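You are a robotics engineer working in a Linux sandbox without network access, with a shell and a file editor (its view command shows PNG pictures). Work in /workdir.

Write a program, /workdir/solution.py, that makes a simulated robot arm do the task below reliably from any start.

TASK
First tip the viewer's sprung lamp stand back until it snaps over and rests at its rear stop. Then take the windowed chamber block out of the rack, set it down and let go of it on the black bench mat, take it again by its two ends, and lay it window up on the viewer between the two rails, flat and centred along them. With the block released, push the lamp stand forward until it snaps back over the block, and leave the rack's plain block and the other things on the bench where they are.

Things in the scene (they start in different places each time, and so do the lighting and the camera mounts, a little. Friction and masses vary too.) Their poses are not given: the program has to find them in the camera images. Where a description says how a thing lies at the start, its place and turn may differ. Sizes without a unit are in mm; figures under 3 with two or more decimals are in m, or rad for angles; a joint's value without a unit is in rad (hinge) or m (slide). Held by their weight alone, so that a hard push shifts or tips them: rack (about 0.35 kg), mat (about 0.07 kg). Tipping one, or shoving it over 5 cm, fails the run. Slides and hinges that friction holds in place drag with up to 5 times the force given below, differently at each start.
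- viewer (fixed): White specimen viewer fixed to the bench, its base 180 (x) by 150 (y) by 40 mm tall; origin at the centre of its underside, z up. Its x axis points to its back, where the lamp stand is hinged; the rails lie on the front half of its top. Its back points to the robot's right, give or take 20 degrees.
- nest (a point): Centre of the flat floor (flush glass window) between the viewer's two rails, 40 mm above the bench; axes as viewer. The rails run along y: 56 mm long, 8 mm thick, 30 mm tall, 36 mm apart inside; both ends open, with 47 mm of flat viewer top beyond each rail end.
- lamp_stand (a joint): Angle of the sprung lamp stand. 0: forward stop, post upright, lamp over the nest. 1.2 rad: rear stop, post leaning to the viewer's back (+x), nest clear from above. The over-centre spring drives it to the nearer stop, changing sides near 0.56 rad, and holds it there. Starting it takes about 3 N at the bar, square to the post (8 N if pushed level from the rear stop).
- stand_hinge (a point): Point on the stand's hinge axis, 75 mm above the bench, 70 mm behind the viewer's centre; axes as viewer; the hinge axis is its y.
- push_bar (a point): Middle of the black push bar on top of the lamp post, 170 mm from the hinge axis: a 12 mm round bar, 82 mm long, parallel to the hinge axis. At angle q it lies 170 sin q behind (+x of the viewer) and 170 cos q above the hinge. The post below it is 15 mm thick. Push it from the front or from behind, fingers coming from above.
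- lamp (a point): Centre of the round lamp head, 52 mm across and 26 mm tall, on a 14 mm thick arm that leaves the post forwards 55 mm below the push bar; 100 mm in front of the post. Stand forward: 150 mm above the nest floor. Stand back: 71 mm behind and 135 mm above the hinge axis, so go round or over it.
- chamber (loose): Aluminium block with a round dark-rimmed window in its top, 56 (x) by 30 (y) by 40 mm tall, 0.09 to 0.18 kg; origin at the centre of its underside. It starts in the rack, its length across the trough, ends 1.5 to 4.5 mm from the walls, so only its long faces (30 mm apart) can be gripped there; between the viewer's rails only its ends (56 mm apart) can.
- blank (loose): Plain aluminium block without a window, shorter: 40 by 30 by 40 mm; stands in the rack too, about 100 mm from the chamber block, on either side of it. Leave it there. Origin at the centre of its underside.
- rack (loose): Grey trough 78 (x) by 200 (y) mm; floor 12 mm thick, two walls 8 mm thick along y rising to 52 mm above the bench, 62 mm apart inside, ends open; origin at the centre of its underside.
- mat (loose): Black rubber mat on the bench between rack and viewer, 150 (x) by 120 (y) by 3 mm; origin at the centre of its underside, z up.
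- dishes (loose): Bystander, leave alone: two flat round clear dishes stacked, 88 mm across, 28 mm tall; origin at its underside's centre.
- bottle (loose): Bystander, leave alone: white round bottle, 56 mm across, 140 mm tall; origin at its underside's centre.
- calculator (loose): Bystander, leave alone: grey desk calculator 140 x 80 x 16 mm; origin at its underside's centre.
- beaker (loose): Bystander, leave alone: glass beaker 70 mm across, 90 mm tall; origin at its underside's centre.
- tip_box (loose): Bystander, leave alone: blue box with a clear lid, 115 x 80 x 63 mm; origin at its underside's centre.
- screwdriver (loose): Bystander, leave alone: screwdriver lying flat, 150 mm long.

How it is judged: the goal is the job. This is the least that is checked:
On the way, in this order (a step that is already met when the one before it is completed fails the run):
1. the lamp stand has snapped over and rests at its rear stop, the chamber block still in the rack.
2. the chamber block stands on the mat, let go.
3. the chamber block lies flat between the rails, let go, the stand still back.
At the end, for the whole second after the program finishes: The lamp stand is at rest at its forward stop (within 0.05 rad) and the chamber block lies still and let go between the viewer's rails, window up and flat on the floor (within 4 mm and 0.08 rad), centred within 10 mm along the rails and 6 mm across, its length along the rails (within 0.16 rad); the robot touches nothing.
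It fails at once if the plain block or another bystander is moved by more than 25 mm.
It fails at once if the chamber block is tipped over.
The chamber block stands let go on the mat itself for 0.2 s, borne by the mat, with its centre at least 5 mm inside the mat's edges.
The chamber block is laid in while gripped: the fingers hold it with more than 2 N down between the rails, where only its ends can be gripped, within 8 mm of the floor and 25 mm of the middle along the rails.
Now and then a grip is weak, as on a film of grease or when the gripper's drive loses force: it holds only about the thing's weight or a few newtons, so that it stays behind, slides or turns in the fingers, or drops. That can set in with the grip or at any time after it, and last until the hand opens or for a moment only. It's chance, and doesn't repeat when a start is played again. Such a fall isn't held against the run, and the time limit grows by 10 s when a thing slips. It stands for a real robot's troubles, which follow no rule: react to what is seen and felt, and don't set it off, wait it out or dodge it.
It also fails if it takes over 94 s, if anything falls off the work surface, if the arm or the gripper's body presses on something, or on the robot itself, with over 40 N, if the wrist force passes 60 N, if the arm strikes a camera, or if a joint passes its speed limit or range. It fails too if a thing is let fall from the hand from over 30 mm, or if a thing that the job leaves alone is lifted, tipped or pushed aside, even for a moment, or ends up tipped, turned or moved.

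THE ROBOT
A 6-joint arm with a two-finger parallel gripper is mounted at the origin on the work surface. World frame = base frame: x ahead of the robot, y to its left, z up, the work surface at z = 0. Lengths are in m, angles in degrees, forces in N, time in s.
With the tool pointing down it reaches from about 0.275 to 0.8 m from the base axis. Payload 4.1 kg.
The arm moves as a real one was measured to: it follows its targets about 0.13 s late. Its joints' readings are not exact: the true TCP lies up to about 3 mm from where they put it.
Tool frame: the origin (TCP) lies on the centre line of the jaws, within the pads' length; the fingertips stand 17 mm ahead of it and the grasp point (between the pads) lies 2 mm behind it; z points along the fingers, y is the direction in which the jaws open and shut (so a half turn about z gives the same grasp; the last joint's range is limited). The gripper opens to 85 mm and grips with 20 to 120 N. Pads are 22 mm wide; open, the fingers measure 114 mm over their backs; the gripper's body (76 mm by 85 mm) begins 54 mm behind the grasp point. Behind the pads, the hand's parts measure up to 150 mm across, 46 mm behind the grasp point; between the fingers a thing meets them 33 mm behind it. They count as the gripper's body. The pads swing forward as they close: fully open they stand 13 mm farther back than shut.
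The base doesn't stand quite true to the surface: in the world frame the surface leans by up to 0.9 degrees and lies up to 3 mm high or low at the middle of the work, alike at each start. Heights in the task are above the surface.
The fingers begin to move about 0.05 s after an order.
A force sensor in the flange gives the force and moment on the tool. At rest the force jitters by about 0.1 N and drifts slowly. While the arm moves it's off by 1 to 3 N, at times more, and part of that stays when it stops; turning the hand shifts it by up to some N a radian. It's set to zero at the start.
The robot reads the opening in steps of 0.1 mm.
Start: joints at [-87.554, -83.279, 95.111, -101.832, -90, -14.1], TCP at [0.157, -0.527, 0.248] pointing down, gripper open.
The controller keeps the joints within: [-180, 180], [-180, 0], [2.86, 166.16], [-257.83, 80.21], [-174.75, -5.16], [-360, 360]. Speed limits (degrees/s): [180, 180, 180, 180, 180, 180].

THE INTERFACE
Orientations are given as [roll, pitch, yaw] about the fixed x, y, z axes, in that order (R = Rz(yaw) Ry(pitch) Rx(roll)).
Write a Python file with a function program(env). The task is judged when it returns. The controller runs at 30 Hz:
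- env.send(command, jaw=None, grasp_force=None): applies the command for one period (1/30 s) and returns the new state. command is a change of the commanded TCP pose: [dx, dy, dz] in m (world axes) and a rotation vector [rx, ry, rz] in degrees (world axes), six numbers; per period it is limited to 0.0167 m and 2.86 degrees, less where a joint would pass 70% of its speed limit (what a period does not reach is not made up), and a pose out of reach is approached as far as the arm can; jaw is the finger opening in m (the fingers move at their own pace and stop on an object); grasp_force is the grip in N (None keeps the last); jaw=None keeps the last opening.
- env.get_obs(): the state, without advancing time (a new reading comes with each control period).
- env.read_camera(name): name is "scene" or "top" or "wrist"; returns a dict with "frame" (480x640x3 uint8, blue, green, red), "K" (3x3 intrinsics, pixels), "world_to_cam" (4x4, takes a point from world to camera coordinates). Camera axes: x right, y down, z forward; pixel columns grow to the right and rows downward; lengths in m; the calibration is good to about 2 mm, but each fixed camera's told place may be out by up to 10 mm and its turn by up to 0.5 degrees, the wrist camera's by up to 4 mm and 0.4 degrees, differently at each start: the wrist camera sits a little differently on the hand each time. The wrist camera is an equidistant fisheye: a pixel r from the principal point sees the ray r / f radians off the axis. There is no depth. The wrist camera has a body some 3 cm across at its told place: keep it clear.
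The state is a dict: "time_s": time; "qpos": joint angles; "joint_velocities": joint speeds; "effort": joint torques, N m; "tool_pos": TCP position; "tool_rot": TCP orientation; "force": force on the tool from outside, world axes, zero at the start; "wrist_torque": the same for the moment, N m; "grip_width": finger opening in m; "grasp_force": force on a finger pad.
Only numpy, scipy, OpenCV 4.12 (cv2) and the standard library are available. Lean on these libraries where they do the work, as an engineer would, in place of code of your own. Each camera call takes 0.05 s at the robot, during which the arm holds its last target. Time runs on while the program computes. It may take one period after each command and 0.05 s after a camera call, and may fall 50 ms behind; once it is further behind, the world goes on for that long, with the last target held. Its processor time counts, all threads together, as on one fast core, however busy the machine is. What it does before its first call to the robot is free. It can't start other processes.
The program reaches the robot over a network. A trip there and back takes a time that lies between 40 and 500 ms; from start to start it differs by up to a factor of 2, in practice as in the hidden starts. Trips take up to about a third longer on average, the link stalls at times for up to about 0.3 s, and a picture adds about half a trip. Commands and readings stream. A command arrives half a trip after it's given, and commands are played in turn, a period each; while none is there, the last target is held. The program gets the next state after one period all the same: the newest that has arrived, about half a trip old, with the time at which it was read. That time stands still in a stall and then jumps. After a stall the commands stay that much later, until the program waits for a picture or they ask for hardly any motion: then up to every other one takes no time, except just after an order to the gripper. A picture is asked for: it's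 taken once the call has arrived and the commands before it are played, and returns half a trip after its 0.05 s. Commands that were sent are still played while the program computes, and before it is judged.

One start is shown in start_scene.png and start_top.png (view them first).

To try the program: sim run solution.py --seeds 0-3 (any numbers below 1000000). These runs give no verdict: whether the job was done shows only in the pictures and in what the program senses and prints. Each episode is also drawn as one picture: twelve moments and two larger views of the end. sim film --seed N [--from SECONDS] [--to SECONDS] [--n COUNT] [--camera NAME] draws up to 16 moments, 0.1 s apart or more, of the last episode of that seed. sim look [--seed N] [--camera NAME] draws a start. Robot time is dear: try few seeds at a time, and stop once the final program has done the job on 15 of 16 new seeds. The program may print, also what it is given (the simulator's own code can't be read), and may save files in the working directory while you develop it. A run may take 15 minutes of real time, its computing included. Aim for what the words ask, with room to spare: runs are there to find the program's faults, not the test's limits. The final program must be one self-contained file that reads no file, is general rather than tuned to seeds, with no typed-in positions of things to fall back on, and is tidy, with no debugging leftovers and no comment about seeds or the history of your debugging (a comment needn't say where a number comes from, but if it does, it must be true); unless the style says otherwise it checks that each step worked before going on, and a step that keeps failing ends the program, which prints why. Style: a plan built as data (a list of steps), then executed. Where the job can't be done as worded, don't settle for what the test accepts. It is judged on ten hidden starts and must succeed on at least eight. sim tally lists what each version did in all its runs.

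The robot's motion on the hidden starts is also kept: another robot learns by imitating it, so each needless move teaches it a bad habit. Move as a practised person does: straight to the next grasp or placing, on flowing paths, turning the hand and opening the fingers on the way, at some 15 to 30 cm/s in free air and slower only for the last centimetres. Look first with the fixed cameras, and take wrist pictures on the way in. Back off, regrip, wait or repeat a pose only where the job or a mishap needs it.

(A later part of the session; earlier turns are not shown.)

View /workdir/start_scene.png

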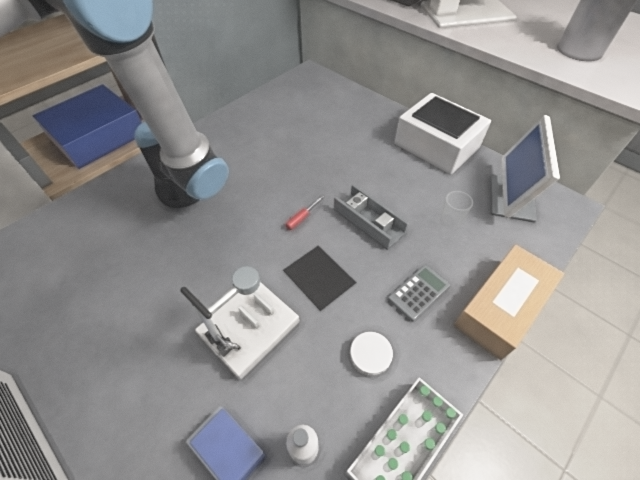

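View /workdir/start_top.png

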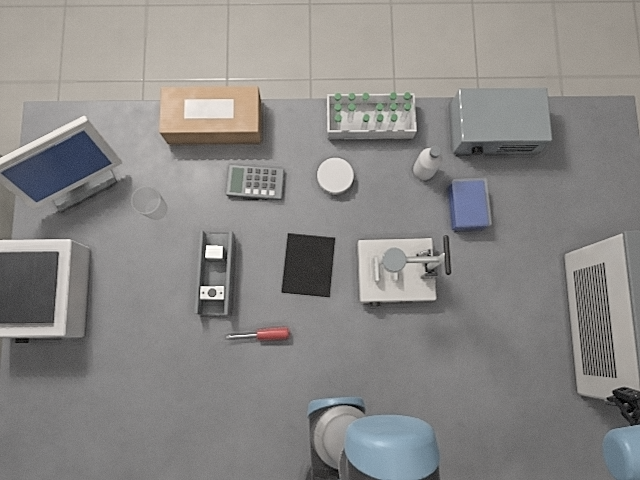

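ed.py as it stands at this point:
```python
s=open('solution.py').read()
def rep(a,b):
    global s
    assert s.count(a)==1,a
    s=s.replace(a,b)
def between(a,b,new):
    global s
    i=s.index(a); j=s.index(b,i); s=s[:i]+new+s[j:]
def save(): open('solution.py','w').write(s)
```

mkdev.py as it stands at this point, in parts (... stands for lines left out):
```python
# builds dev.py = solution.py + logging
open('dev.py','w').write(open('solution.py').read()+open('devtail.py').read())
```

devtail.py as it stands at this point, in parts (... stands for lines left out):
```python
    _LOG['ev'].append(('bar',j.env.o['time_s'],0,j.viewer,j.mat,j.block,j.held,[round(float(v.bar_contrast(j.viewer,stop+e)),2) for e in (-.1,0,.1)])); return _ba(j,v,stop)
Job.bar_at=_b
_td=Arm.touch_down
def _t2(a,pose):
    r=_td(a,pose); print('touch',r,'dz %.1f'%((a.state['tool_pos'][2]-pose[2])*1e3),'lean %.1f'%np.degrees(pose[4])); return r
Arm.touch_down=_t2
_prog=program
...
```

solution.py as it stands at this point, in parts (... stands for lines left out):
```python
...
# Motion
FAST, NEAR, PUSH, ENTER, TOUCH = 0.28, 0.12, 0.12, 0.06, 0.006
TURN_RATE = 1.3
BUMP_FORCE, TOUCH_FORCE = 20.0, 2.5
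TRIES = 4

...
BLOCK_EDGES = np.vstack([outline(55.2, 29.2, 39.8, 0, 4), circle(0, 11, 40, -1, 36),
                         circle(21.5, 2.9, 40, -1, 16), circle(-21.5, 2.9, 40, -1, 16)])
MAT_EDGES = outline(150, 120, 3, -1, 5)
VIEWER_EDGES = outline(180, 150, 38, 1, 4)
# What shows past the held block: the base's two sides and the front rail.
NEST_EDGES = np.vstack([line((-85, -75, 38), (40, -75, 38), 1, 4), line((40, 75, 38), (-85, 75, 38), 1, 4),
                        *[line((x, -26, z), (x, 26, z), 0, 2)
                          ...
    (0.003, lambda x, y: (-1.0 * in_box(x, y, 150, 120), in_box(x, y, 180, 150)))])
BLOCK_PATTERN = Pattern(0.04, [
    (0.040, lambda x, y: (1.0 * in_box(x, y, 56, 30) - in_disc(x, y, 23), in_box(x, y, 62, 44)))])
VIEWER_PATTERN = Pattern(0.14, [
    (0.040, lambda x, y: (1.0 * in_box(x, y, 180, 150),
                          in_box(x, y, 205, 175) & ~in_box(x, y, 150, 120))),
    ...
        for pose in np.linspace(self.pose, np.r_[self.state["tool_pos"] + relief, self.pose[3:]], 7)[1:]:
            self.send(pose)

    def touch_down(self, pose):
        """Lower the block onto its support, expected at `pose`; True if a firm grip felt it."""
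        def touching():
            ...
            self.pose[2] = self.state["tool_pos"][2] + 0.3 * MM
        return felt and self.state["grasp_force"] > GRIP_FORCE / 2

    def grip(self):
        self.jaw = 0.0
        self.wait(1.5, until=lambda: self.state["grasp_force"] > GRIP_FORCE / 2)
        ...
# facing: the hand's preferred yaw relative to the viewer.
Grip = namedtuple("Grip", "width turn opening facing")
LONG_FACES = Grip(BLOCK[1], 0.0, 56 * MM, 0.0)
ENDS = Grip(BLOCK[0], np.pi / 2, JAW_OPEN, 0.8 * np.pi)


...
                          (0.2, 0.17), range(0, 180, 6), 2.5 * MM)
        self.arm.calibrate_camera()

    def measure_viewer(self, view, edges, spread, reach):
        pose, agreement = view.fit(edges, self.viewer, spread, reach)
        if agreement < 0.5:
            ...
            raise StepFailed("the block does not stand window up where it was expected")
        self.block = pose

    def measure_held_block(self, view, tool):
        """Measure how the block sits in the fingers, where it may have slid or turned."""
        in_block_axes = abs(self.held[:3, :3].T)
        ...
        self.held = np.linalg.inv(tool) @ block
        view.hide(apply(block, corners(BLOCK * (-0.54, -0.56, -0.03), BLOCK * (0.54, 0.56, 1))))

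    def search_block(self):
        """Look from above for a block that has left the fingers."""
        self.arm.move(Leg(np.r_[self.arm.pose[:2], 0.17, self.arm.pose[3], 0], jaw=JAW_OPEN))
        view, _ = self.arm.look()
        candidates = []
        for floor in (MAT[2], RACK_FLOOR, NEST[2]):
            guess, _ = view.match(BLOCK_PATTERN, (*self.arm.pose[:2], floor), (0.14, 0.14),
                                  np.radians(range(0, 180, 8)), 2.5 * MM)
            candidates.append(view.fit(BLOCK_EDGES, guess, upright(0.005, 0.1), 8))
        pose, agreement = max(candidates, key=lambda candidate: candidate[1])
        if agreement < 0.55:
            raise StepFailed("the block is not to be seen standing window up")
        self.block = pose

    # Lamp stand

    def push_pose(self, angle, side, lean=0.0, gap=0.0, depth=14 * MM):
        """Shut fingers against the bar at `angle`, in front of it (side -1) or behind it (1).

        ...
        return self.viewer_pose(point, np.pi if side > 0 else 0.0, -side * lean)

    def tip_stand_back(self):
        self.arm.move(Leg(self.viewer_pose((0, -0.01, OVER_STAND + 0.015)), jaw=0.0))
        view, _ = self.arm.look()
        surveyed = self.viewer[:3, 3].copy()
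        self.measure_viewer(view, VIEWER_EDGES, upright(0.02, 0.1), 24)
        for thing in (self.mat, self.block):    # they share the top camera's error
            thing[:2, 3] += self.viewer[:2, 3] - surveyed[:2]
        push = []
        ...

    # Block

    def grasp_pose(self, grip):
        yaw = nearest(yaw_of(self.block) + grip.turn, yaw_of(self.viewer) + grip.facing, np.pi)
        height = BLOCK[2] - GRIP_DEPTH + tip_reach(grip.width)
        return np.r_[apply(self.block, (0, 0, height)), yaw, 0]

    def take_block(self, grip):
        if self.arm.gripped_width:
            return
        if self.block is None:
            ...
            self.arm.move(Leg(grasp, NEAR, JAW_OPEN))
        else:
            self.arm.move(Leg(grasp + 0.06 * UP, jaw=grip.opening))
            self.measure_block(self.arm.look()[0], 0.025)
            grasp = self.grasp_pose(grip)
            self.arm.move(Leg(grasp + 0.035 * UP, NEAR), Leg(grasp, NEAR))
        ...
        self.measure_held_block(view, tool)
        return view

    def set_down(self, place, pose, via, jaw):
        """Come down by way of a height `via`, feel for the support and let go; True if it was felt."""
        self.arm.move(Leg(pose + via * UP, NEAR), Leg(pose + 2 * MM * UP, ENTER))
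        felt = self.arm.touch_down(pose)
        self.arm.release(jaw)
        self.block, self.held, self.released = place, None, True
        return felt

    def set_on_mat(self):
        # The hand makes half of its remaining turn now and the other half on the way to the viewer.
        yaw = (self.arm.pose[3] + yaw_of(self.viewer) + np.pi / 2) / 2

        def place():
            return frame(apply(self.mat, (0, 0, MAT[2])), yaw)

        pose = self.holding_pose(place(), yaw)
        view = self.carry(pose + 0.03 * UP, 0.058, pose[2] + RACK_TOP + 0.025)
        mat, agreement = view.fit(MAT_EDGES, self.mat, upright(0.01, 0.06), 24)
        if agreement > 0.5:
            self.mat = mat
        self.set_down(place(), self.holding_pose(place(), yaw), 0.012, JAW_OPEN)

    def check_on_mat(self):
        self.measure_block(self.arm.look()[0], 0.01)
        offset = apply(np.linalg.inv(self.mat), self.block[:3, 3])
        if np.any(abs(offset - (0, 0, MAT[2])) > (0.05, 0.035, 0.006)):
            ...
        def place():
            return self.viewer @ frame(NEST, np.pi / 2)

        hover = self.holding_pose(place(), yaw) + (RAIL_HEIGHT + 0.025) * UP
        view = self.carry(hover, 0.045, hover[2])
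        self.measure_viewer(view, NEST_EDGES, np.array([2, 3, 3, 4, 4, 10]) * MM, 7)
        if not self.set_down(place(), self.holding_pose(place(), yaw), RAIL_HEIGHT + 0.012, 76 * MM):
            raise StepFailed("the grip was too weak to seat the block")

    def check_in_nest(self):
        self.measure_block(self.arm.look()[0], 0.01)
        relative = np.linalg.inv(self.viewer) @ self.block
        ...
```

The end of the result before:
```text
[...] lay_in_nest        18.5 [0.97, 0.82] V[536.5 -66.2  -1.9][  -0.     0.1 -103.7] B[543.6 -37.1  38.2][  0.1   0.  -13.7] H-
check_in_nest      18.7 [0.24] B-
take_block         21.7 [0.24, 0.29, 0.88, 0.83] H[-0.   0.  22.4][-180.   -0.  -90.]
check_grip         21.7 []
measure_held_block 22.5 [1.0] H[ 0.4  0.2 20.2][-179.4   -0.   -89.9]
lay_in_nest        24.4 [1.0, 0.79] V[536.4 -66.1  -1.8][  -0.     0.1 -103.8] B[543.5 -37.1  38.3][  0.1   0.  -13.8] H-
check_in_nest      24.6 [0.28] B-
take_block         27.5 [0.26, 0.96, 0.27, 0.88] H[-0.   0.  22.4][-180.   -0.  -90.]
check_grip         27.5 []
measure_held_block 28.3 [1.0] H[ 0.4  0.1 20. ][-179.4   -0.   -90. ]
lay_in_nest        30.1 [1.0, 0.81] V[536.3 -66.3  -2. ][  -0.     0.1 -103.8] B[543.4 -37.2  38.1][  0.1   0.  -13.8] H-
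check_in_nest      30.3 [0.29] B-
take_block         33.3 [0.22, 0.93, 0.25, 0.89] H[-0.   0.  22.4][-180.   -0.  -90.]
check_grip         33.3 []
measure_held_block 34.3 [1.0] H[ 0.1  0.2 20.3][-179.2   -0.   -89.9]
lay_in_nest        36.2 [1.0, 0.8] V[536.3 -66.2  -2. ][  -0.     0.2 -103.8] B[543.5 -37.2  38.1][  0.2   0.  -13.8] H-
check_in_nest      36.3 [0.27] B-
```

View /workdir/data/z_22994.png

View /workdir/data/m_32812.png

```bash
cd /workdir; python3 -c "
import cv2,numpy as np
cv2.imwrite('z.png',np.vstack([cv2.imread('data/z_22936.png')[:480],cv2.imread('data/z_32812.png')[:960]]))"
```

View /workdir/z.png

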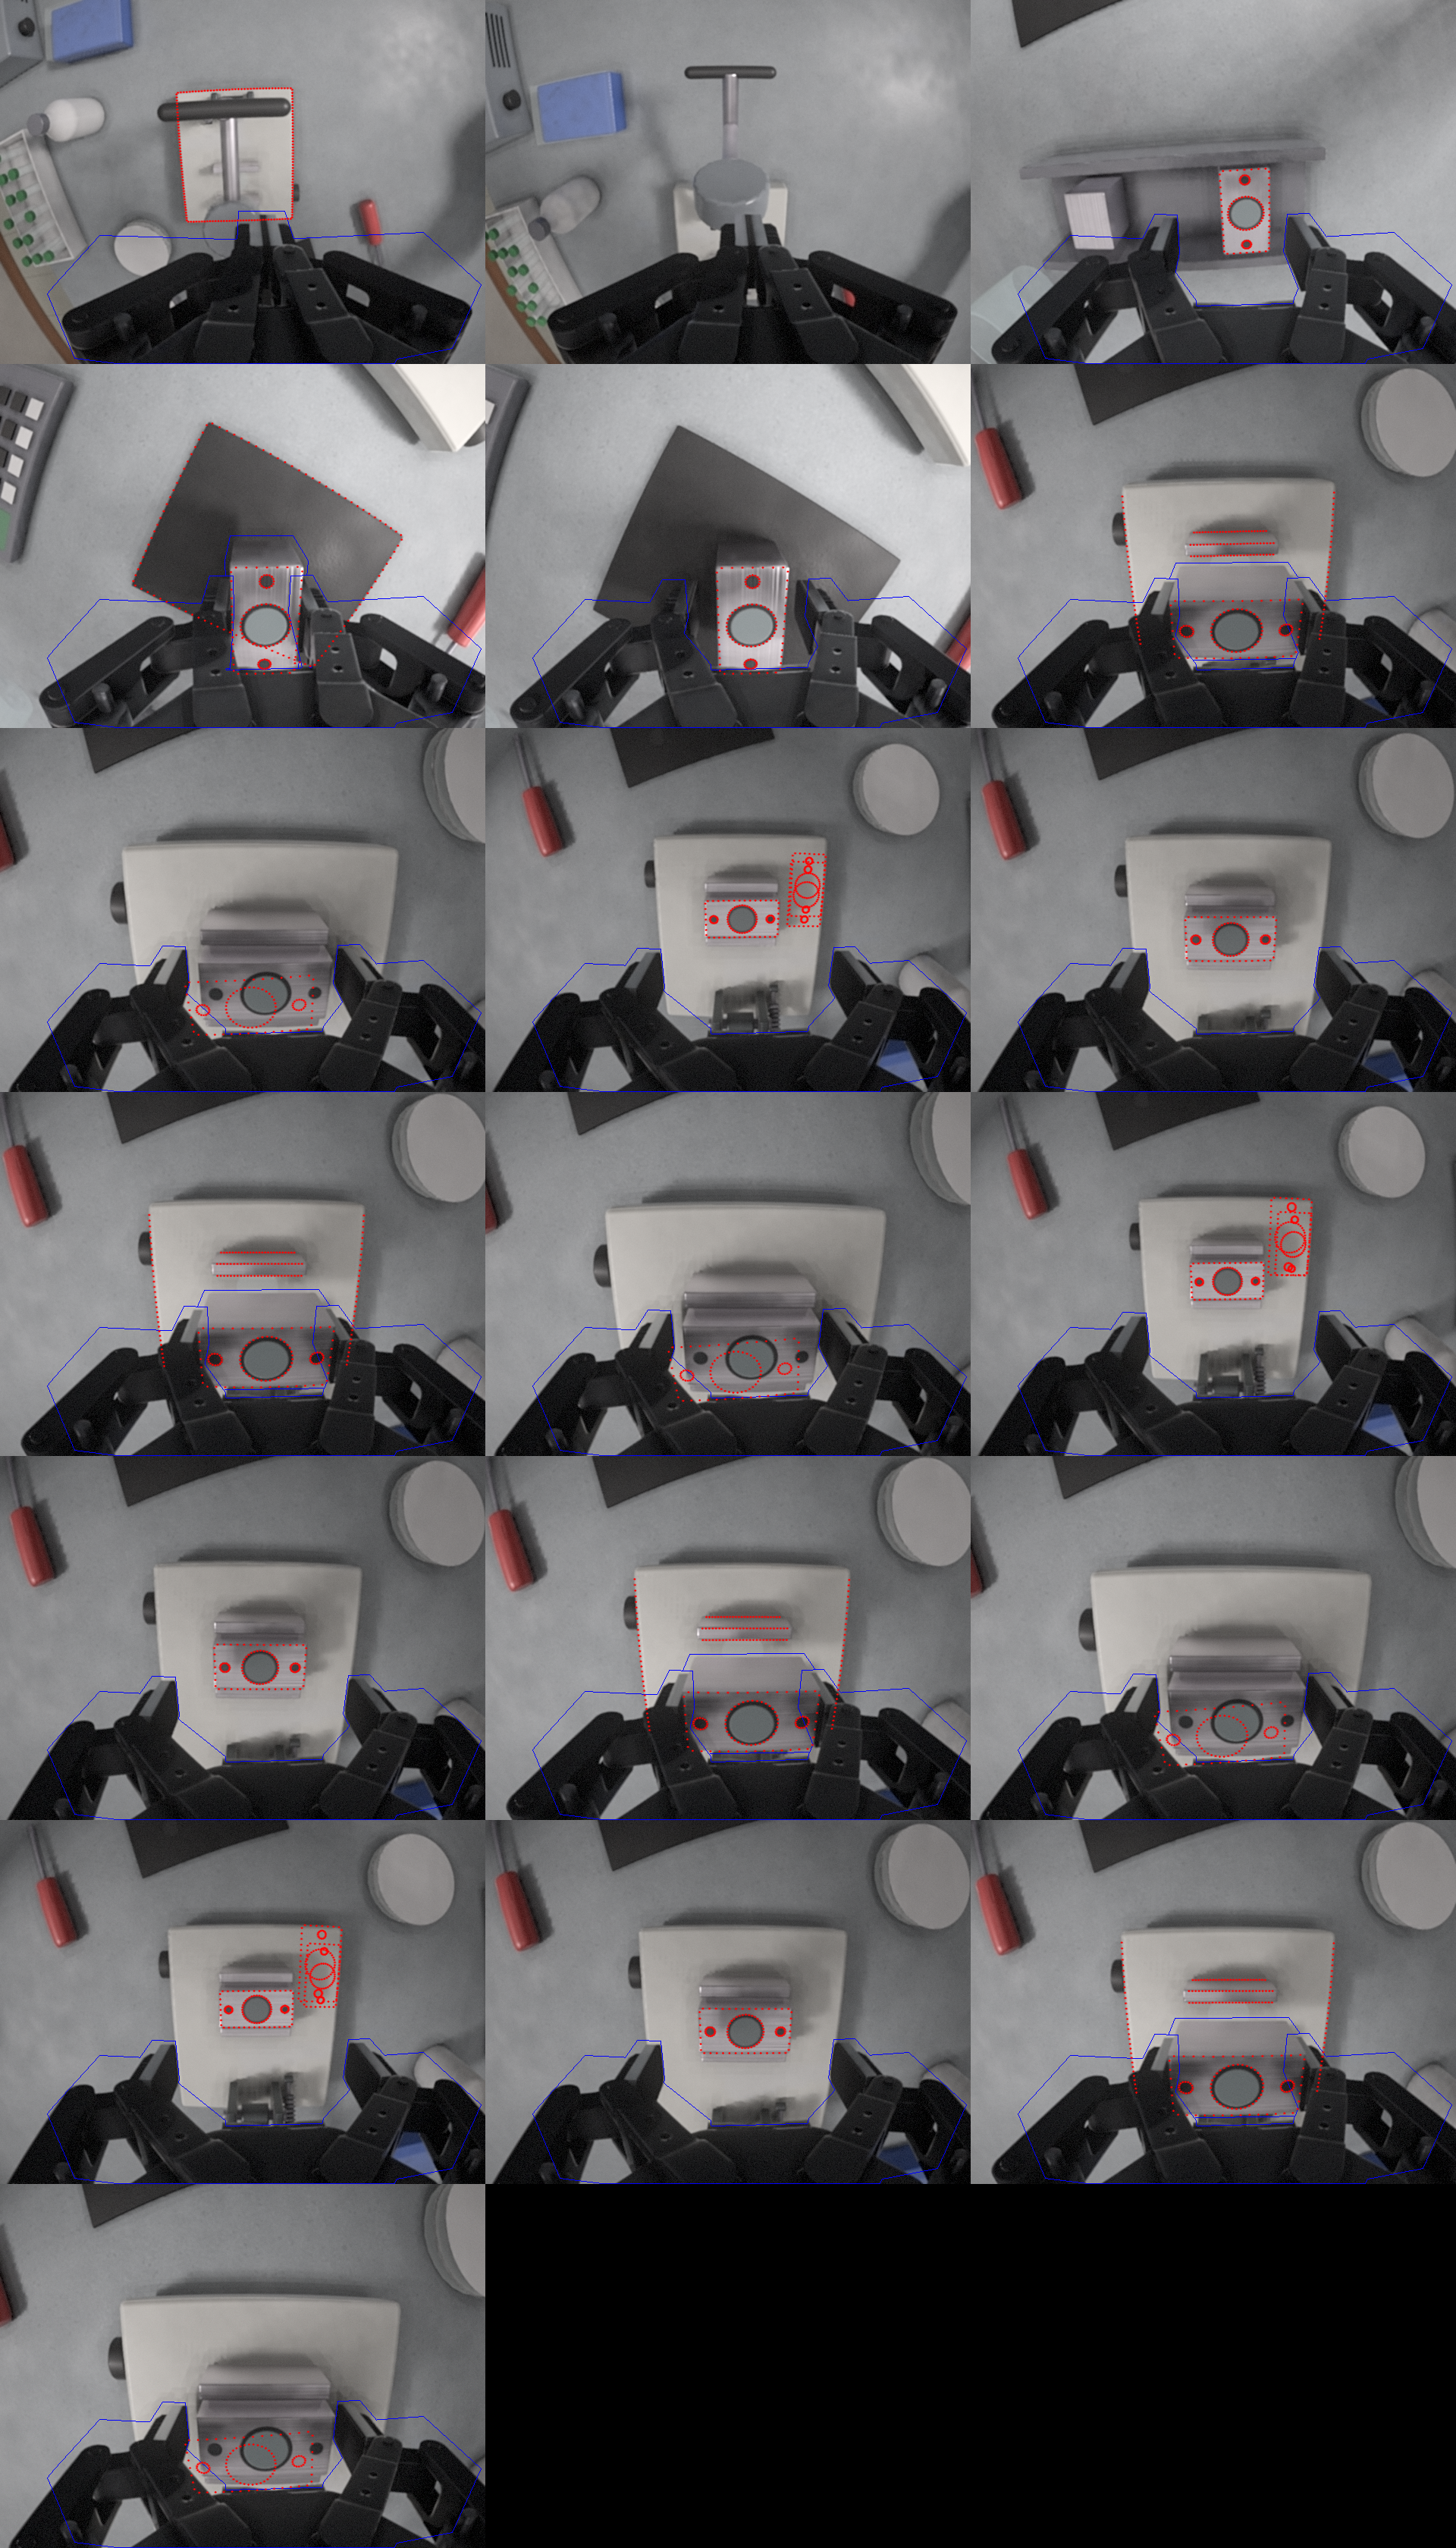

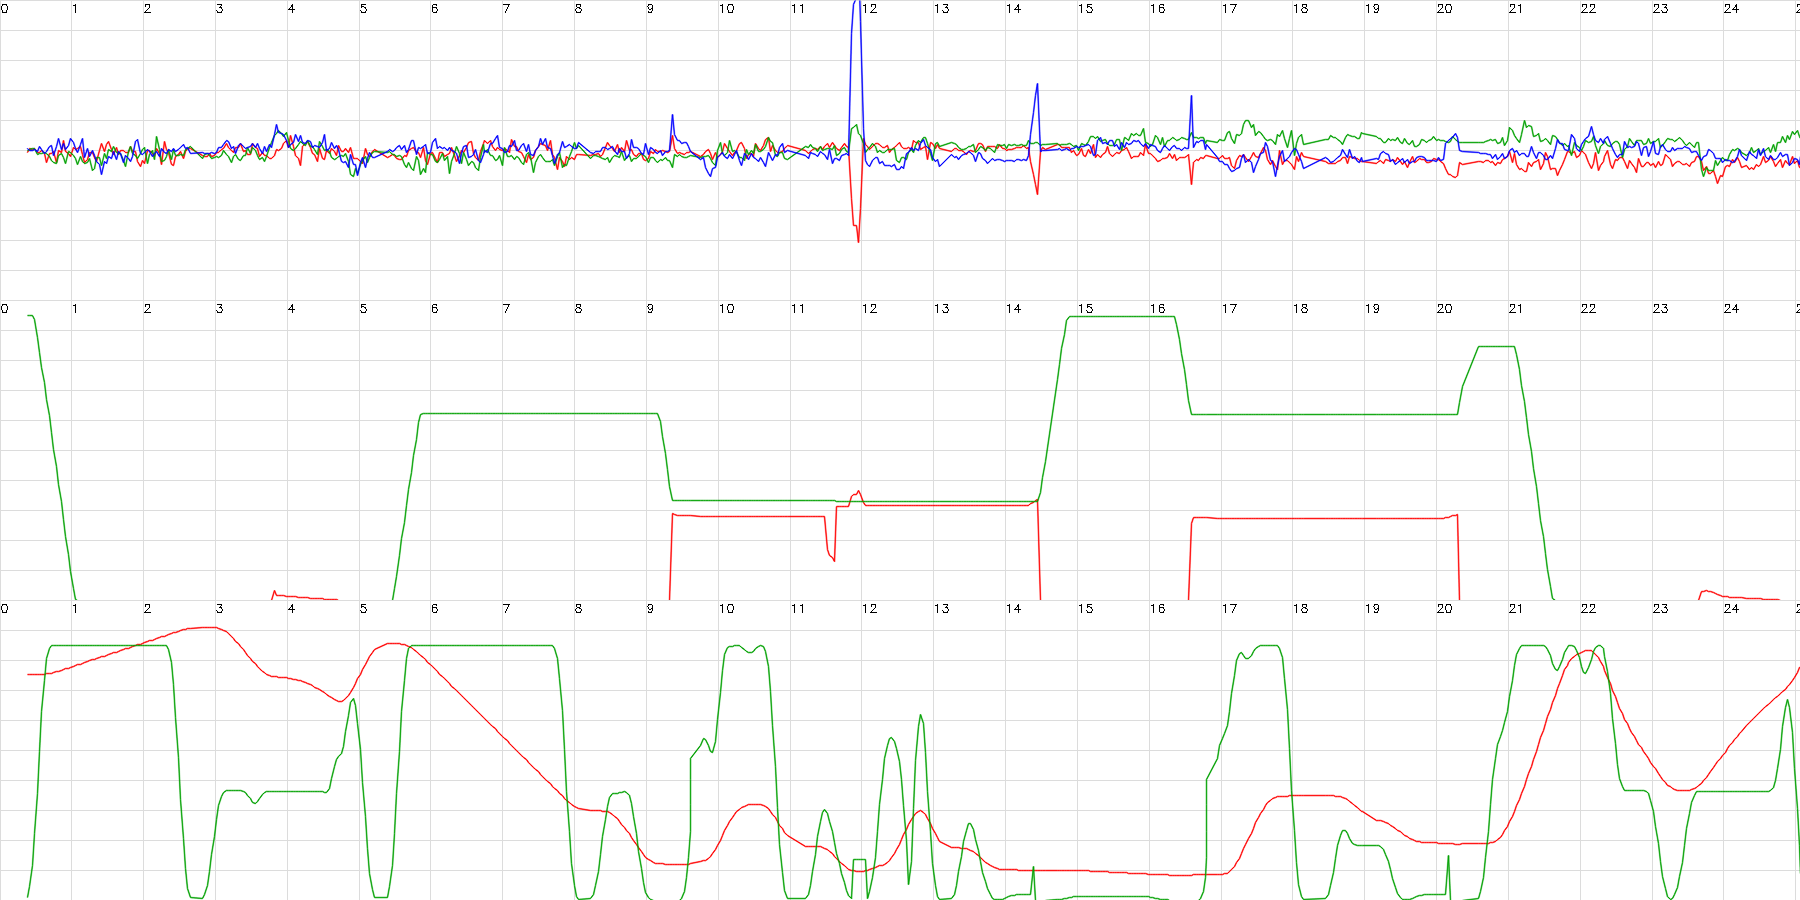

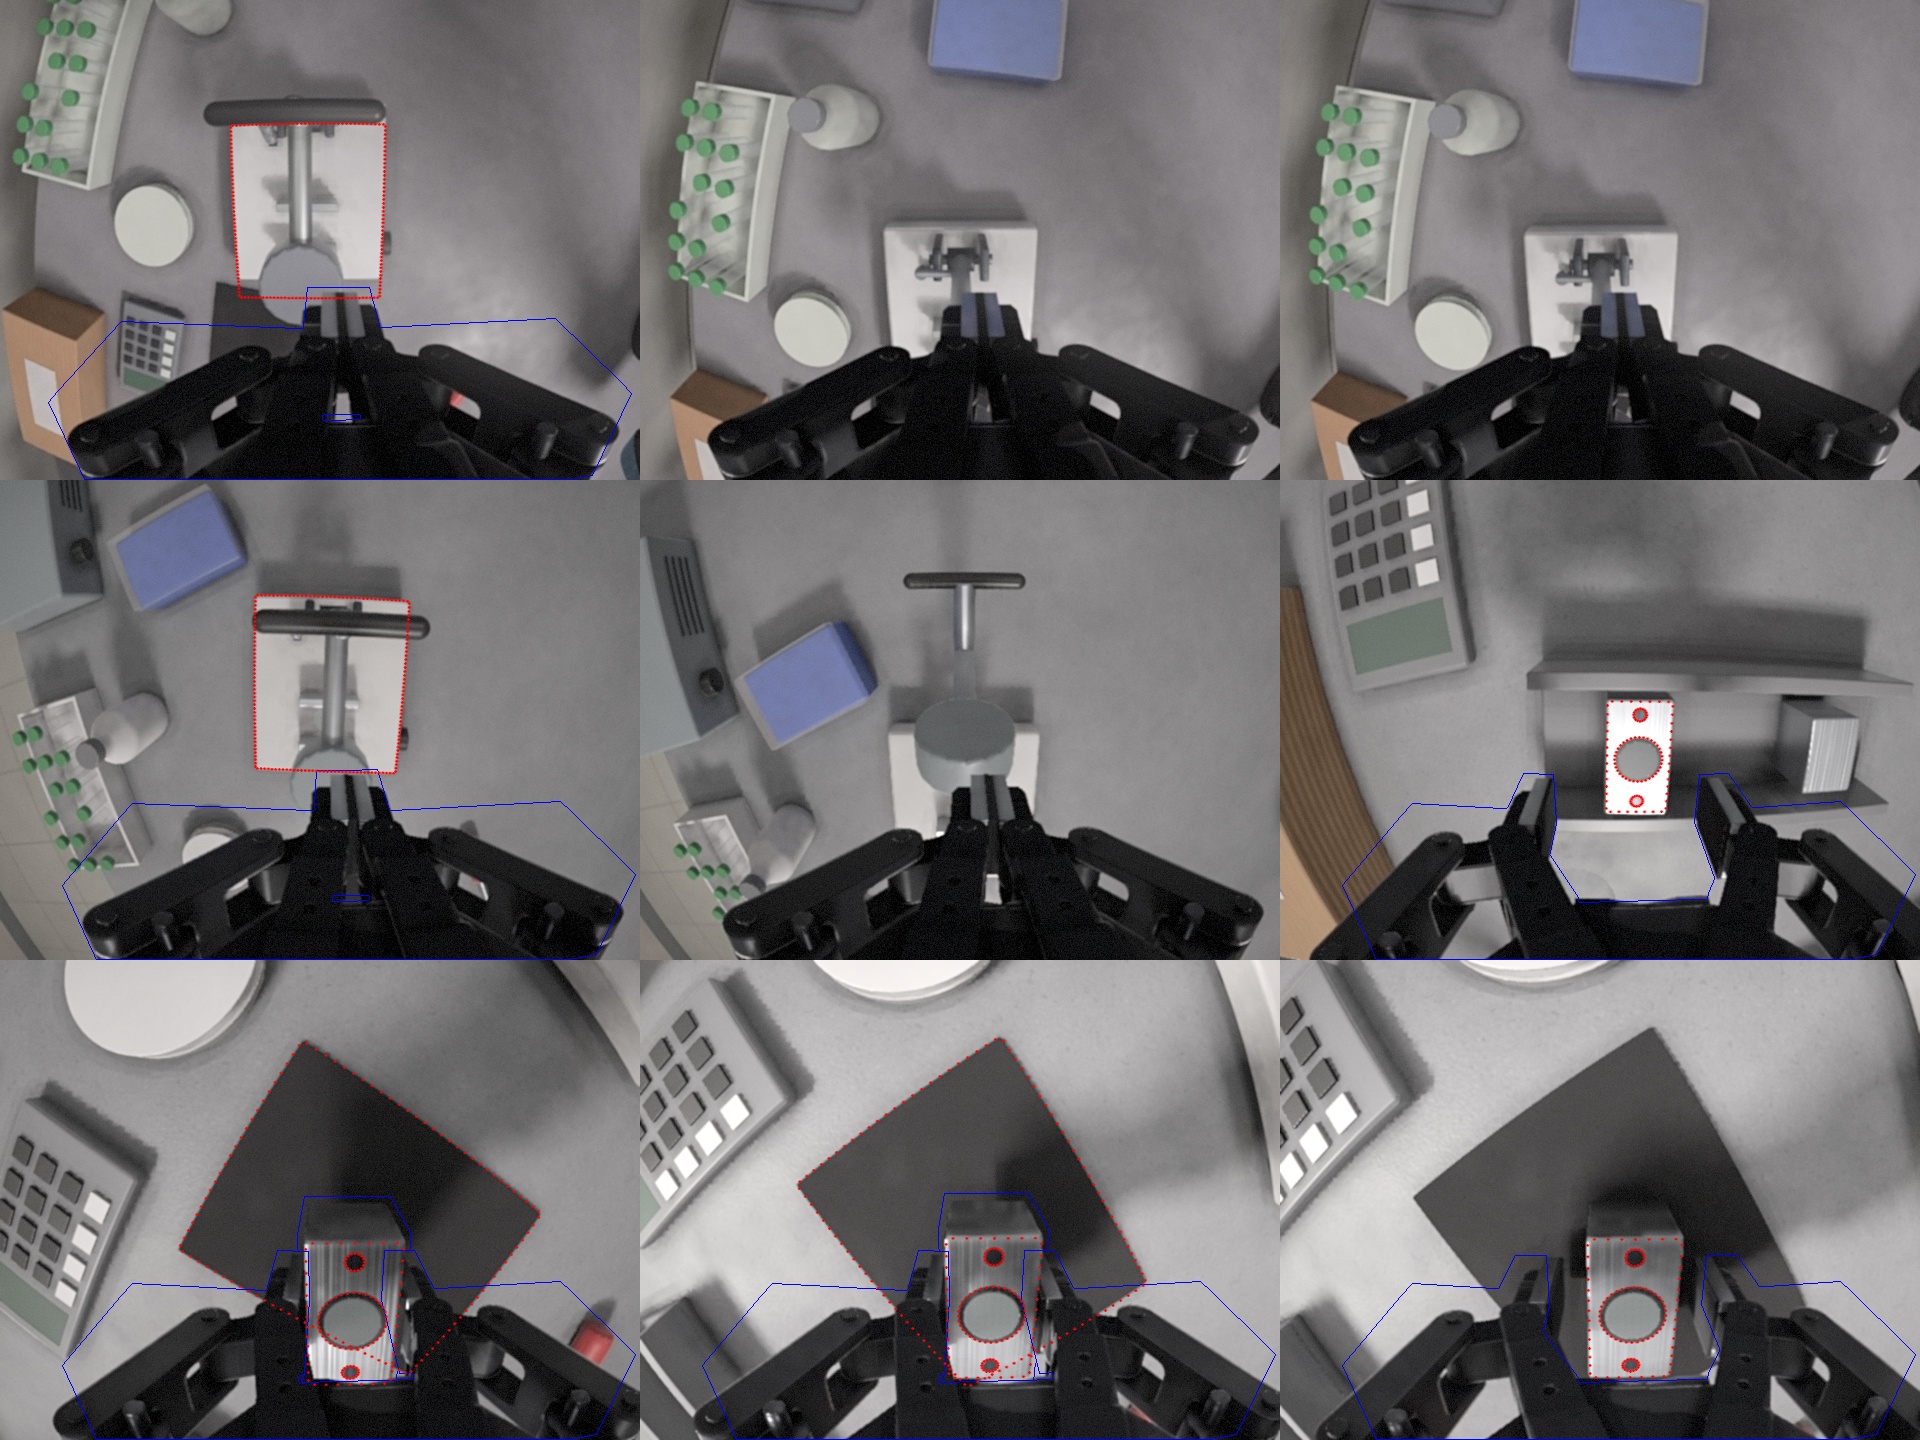

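```bash
cd /workdir; python3 - <<'E'
from ed import *
rep("VIEWER_EDGES = outline(180, 150, 38, 1, 4)\n","""# With the stand forward, its bar may hide the base's back edge.
VIEWER_EDGES = np.vstack([line((90, 75, 38), (-90, 75, 38), 1, 4), line((-90, 75, 38), (-90, -75, 38), 1, 3),
                          line((-90, -75, 38), (90, -75, 38), 1, 4),
                          line((76, -33, 245), (76, 33, 245), -1, 4), line((64, 33, 245), (64, -33, 245), -1, 4)])
""")
rep("VIEWER_PATTERN = Pattern(","""WINDOW_PATTERN = Pattern(0.03, [
    (0.040, lambda x, y: (0.6 * in_disc(x, y, 19) - in_disc(x, y, 22) - in_disc(abs(x) - 0.0215, y, 6),
                          in_box(x, y, 53, 27)))])
VIEWER_PATTERN = Pattern(""")
between("    def measure_viewer","    def measure_held_block",'''    def measure_viewer(self, view, edges, guess, spread):
        pose, agreement = view.fit(edges, guess, spread, 7)
        if agreement < 0.5:
            raise StepFailed("the wrist camera does not show the viewer")
        self.viewer = pose

    def measure_block(self, view):
        """Measure the standing block, at or near the place where it is thought to be."""
        pose, agreement = view.fit(BLOCK_EDGES, self.block, upright(0.005, 0.05), 8)
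        if agreement < 0.75:
            yaws = yaw_of(self.block) + np.radians(range(-15, 16, 5))
            guess, _ = view.match(WINDOW_PATTERN, self.block[:3, 3], (0.025, 0.025), yaws, MM)
            pose, agreement = max((pose, agreement), view.fit(BLOCK_EDGES, guess, upright(0.005, 0.05), 8),
                                  key=lambda fit: fit[1])
        self.block = pose if agreement > 0.55 else None
        if self.block is None:
            raise StepFailed("the block does not stand window up where it was expected")

''')
between("    def search_block","    # Lamp stand",'''    def search_block(self):
        """Look from above for a block that has left the fingers; it may have come to rest askew."""
        self.arm.move(Leg(np.r_[self.arm.pose[:2], 0.16, self.arm.pose[3], 0], jaw=JAW_OPEN))
        view, _ = self.arm.look()
        fits = []
        for floor in (MAT[2], RACK_FLOOR + 0.01, NEST[2], NEST[2] + RAIL_HEIGHT):
            guess, _ = view.match(WINDOW_PATTERN, (*self.arm.pose[:2], floor), (0.13, 0.13),
                                  np.radians(range(0, 180, 12)), 1.5 * MM)
            for tilt in (0.004, 0.2):
                pose, agreement = view.fit(BLOCK_EDGES, guess, np.array([0.01] * 3 + [tilt, tilt, 0.1]), 8)
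                fits.append((agreement - tilt / 2, pose))
        agreement, pose = max(fits, key=lambda fit: fit[0])
        if agreement < 0.5:
            raise StepFailed("the block is not to be seen window up")
        self.block = pose

''')
rep("(0, -0.01, OVER_STAND + 0.015)","(0.01, -0.01, OVER_STAND + 0.015)")
rep("""        self.measure_viewer(view, VIEWER_EDGES, upright(0.02, 0.1), 24)
""","""        yaws = yaw_of(self.viewer) + np.radians(range(-6, 7, 3))
        guess, _ = view.match(VIEWER_PATTERN, surveyed, (0.035, 0.035), yaws, 2.5 * MM)
        self.measure_viewer(view, VIEWER_EDGES, guess, upright(0.005, 0.05))
""")
rep("self.measure_viewer(view, NEST_EDGES, np.array([2, 3, 3, 4, 4, 10]) * MM, 7)","self.measure_viewer(view, NEST_EDGES, self.viewer, np.array([0.002, 0.003, 0.003, 0.004, 0.004, 0.01]))")
s2=__import__('ed').s
rep("self.measure_block(self.arm.look()[0], 0.025)","self.measure_block(self.arm.look()[0])")
rep("""    def check_on_mat(self):
        self.measure_block(self.arm.look()[0], 0.01)""","""    def check_on_mat(self):
        self.measure_block(self.arm.look()[0])""")
rep("self.measure_block(self.arm.look()[0], 0.01)","self.measure_block(self.arm.look()[0])")
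between("    def grasp_pose","    def take_block",'''    def grasp_pose(self, grip):
        facing = yaw_of(self.viewer) + grip.facing
        turn = nearest(grip.turn, facing - yaw_of(self.block), np.pi)
        height = BLOCK[2] - GRIP_DEPTH + tip_reach(grip.width)
        return hand_pose(self.block @ frame((0, 0, height), turn, roll=np.pi), facing)

''')
rep("0.8 * np.pi)","0.75 * np.pi)")
rep("yaw = (self.arm.pose[3] + yaw_of(self.viewer) + np.pi / 2) / 2","yaw = yaw_of(self.viewer) + np.pi / 4")
rep("        # The hand makes half of its remaining turn now and the other half on the way to the viewer.\n","        # The block's quarter turn is shared between the way to the mat and the way to the viewer.\n")
between("    def touch_down","    def grip(self)",'''    def touch_down(self, pose, via):
        """Lower the block by way of the height `via` until its support, expected at `pose`, bears it.

        A block that has slid down in the fingers lands early; in a weak grip it lands unfelt.
        """
        def height():
            return self.state["tool_pos"][2] - pose[2]

        def touching():
            forces.append(self.state["force"][2])
            threshold = TOUCH_FORCE if height() < 3 * MM else LANDING_FORCE
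            return len(forces) > 4 and forces[-1] > np.median(forces[-10:-2]) + threshold

        forces = []
        if self.move(Leg(pose + via * UP, NEAR), Leg(pose + 3 * MM * UP, ENTER),
                     Leg(pose - 4 * MM * UP, TOUCH), until=touching):
            if height() > 24 * MM:
                self.back_off()
                raise StepFailed("the block met something on its way down")
            self.pose[2] = self.state["tool_pos"][2] + 0.3 * MM

''')
rep("BUMP_FORCE, TOUCH_FORCE = 20.0, 2.5","BUMP_FORCE, LANDING_FORCE, TOUCH_FORCE = 20.0, 8.0, 2.5")
between("    def set_down","    def set_on_mat",'''    def set_down(self, place, pose, via, jaw):
        """Set the block down at `place` and let go; True if the grip was firm to the end."""
        self.arm.touch_down(pose, via)
        firm = self.arm.state["grasp_force"] > GRIP_FORCE / 4
        self.block, self.held, self.released = place, None, True
        self.arm.release(jaw)
        return firm

''')
rep("pose[2] + RACK_TOP + 0.025","pose[2] + RACK_TOP + 0.02")
rep("(RAIL_HEIGHT + 0.025)","(RAIL_HEIGHT + 0.022)")
save()
s=open('devtail.py').read().replace("def _t2(a,pose):\n    r=_td(a,pose)","def _t2(a,pose,via):\n    r=_td(a,pose,via)"); open('devtail.py','w').write(s)
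E
cat > t7.py <<'E'
import pickle,glob,time
from solution import *
np.set_printoptions(precision=1,suppress=True,linewidth=200)
def s(T): return '%s%s'%(T[:3,3]*1e3,Rotation.from_matrix(T[:3,:3]).as_euler('xyz',degrees=True))
rng=np.random.default_rng(0)
for f in sorted(glob.glob('data/run_*')):
    L=pickle.load(open(f,'rb')); told,true=L['ev'][0][-2:]; print(f); done=set()
    for i,uv,h,tc,E,g,P,q in L['fits'][1:]:
        if i in done: continue
        done.add(i)
        v=View(L['pics'][i][1],tc,True); v.hidden=h; t=time.time()
        if i==2:
            g=L['ev'][0][3]; G,sc=v.match(VIEWER_PATTERN,g[:3,3],(.035,.035),yaw_of(g)+np.radians(range(-6,7,3)),2.5*MM)
            Q,qq=v.fit(VIEWER_EDGES,G,upright(.005,.05),7); print(' V',s(G),s(Q),s(P),'%.2f %.2f %.2f %.3f'%(sc,qq,v.bar_contrast(Q,0),time.time()-t))
        elif len(E)==len(BLOCK_EDGES) and q>.7 or len(E)==len(BLOCK_EDGES) and i==8:
            G,sc=v.match(WINDOW_PATTERN,P[:3,3]+(.01,-.01,.003),(.13,.13),np.radians(range(0,180,12)),1.5*MM)
            Q,qq=v.fit(BLOCK_EDGES,G,np.array([.01]*3+[.2,.2,.1]),8); print(' B',i,(G-P)[:2,3]*1e3,s(Q),'%.2f %.2f %.3f'%(sc,qq,time.time()-t))
E
python3 t7.py
```

```text
data/run_22936.pkl
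 V [603.5 -44.5   0. ][  0.   0. -71.] [607.1 -38.4  -0.7][  0.    0.4 -74. ] [601.1 -17.2  -1.1][ -0.   0. -74.] 0.28 0.74 0.25 0.096
data/run_22994.pkl
 V [533.5 -68.    0. ][   0.    0. -103.] [536.1 -66.1  -3.5][  -0.     0.3 -103.8] [536.6 -64.3  -3.5][   0.     0.  -103.9] 0.40 0.78 0.60 0.072
 B 4 [-0.5 -1. ] [455.7 379.3  18.3][ 1.   2.8 81.4] 0.68 0.94 0.060
 B 5 [-69.5  48.5] [468.7 217.1  37.5][ 0.  0. 48.] 0.54 0.00 0.069
 B 6 [-69.5  47. ] [466.1 207.5   7.5][ 0.  0. 48.] 0.54 0.00 0.071
 B 7 [-72.5  92. ] [474.8  62.2  96.5][ 5.4 -4.8 11.8] 0.59 0.23 0.068
 B 8 [8.5 8. ] [543.8 -38.   38.9][  1.5   0.7 166.5] 0.61 0.79 0.065
 B 10 [-0.5  2. ] [545.  -35.3  36.7][ -3.4   1.4 166.9] 0.80 0.87 0.052
 B 11 [-72.5  92. ] [478.   57.7  99.1][ 3.7 -6.1 11.4] 0.59 0.26 0.054
 B 14 [-0.5  2. ] [545.6 -33.7  36.9][ -5.8   1.7 166.9] 0.78 0.86 0.065
 B 15 [-72.5  92. ] [469.5  59.7  91. ][ 6.  -3.6 15.6] 0.59 0.28 0.067
 B 18 [-0.5  2. ] [545.3 -34.8  36.9][ -4.3   1.8 167.1] 0.78 0.93 0.064
 B 19 [-71.  92.] [472.7  57.8  95.3][ 4.  -4.  10.3] 0.58 0.22 0.055
data/run_32812.pkl
 V [ 558.5 -156.     0. ][   0.    0. -105.] [ 558.9 -151.6   -2.9][   0.     0.6 -103.6] [ 558.8 -151.8   -2.9][   0.     0.1 -103.7] 0.39 0.79 0.61 0.111
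 B 4 [-0.5 -1. ] [632.3 325.1  14.6][ 0.4 -3.1 77.1] 0.65 0.84 0.075
 B 5 [ 19.  -47.5] [618.9  58.7  37.8][  2.5  -2.1 141. ] 0.52 0.31 0.062
 B 6 [ 28. -37.] [622.9  56.7  35.1][  5.4   0.6 152.3] 0.51 0.31 0.034
 B 7 [ 35.5 -25. ] [630.8  72.8   7.9][  0.9   2.5 142.9] 0.56 0.41 0.049
 B 8 [1. 2.] [ 567.2 -119.6   91.1][ -1.4   1.1 166.6] 0.62 0.93 0.066
 B 9 [1. 2.] [ 567.9 -122.9   38.3][ -2.1   2.4 167.8] 0.74 0.91 0.066
data/run_46653.pkl
 V [ 492.  -235.5    0. ][  0.   0. -86.] [ 492.7 -231.7   -4.7][  0.    0.5 -86.8] [ 492.7 -231.8   -4.7][  0.    0.  -86.9] 0.36 0.82 0.64 0.064
 B 4 [-0.5 -1. ] [550.3 228.3  14.3][-2.3  1.  80.8] 0.74 0.95 0.044
 B 5 [109.  65.] [644.9  97.2  39.6][  6.9   9.9 100.7] 0.55 0.40 0.038
 B 6 [ -2.  -41.5] [538.5  -3.6  11.2][ 3.6  0.9 13.8] 0.53 0.46 0.040
 B 7 [  35.5 -116.5] [ 527.9 -313.4   92.6][ 0.  0. 12.] 0.57 0.00 0.041
 B 8 [-0.5  2. ] [ 491.1 -203.5   36.5][-0.6 -1.   2.9] 0.76 0.81 0.039
data/run_6533.pkl
 V [ 455.  -158.5    0. ][   0.    0. -106.] [ 457.6 -156.4   -4.5][   0.     0.7 -106.1] [ 457.7 -156.4   -4.5][   0.     0.1 -106.2] 0.41 0.89 0.56 0.073
 B 4 [ 1. -1.] [508.7 349.   12.2][ 0.6 -2.7 96.1] 0.69 0.95 0.037
 B 5 [ 2.5 -2.5] [456.2 106.1  31.6][  0.3  -3.  129.2] 0.72 0.94 0.037
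 B 6 [ 1. -1.] [455.8  95.    3. ][ -3.4   0.7 130.2] 0.70 0.88 0.046
 B 7 [-63.5  99.5] [408.  -23.2  94.8][ 2.1 -7.2 -3.1] 0.54 0.25 0.053
 B 8 [1. 2.] [ 464.  -128.6   36.6][  0.6  -0.4 163.2] 0.71 0.84 0.051
```

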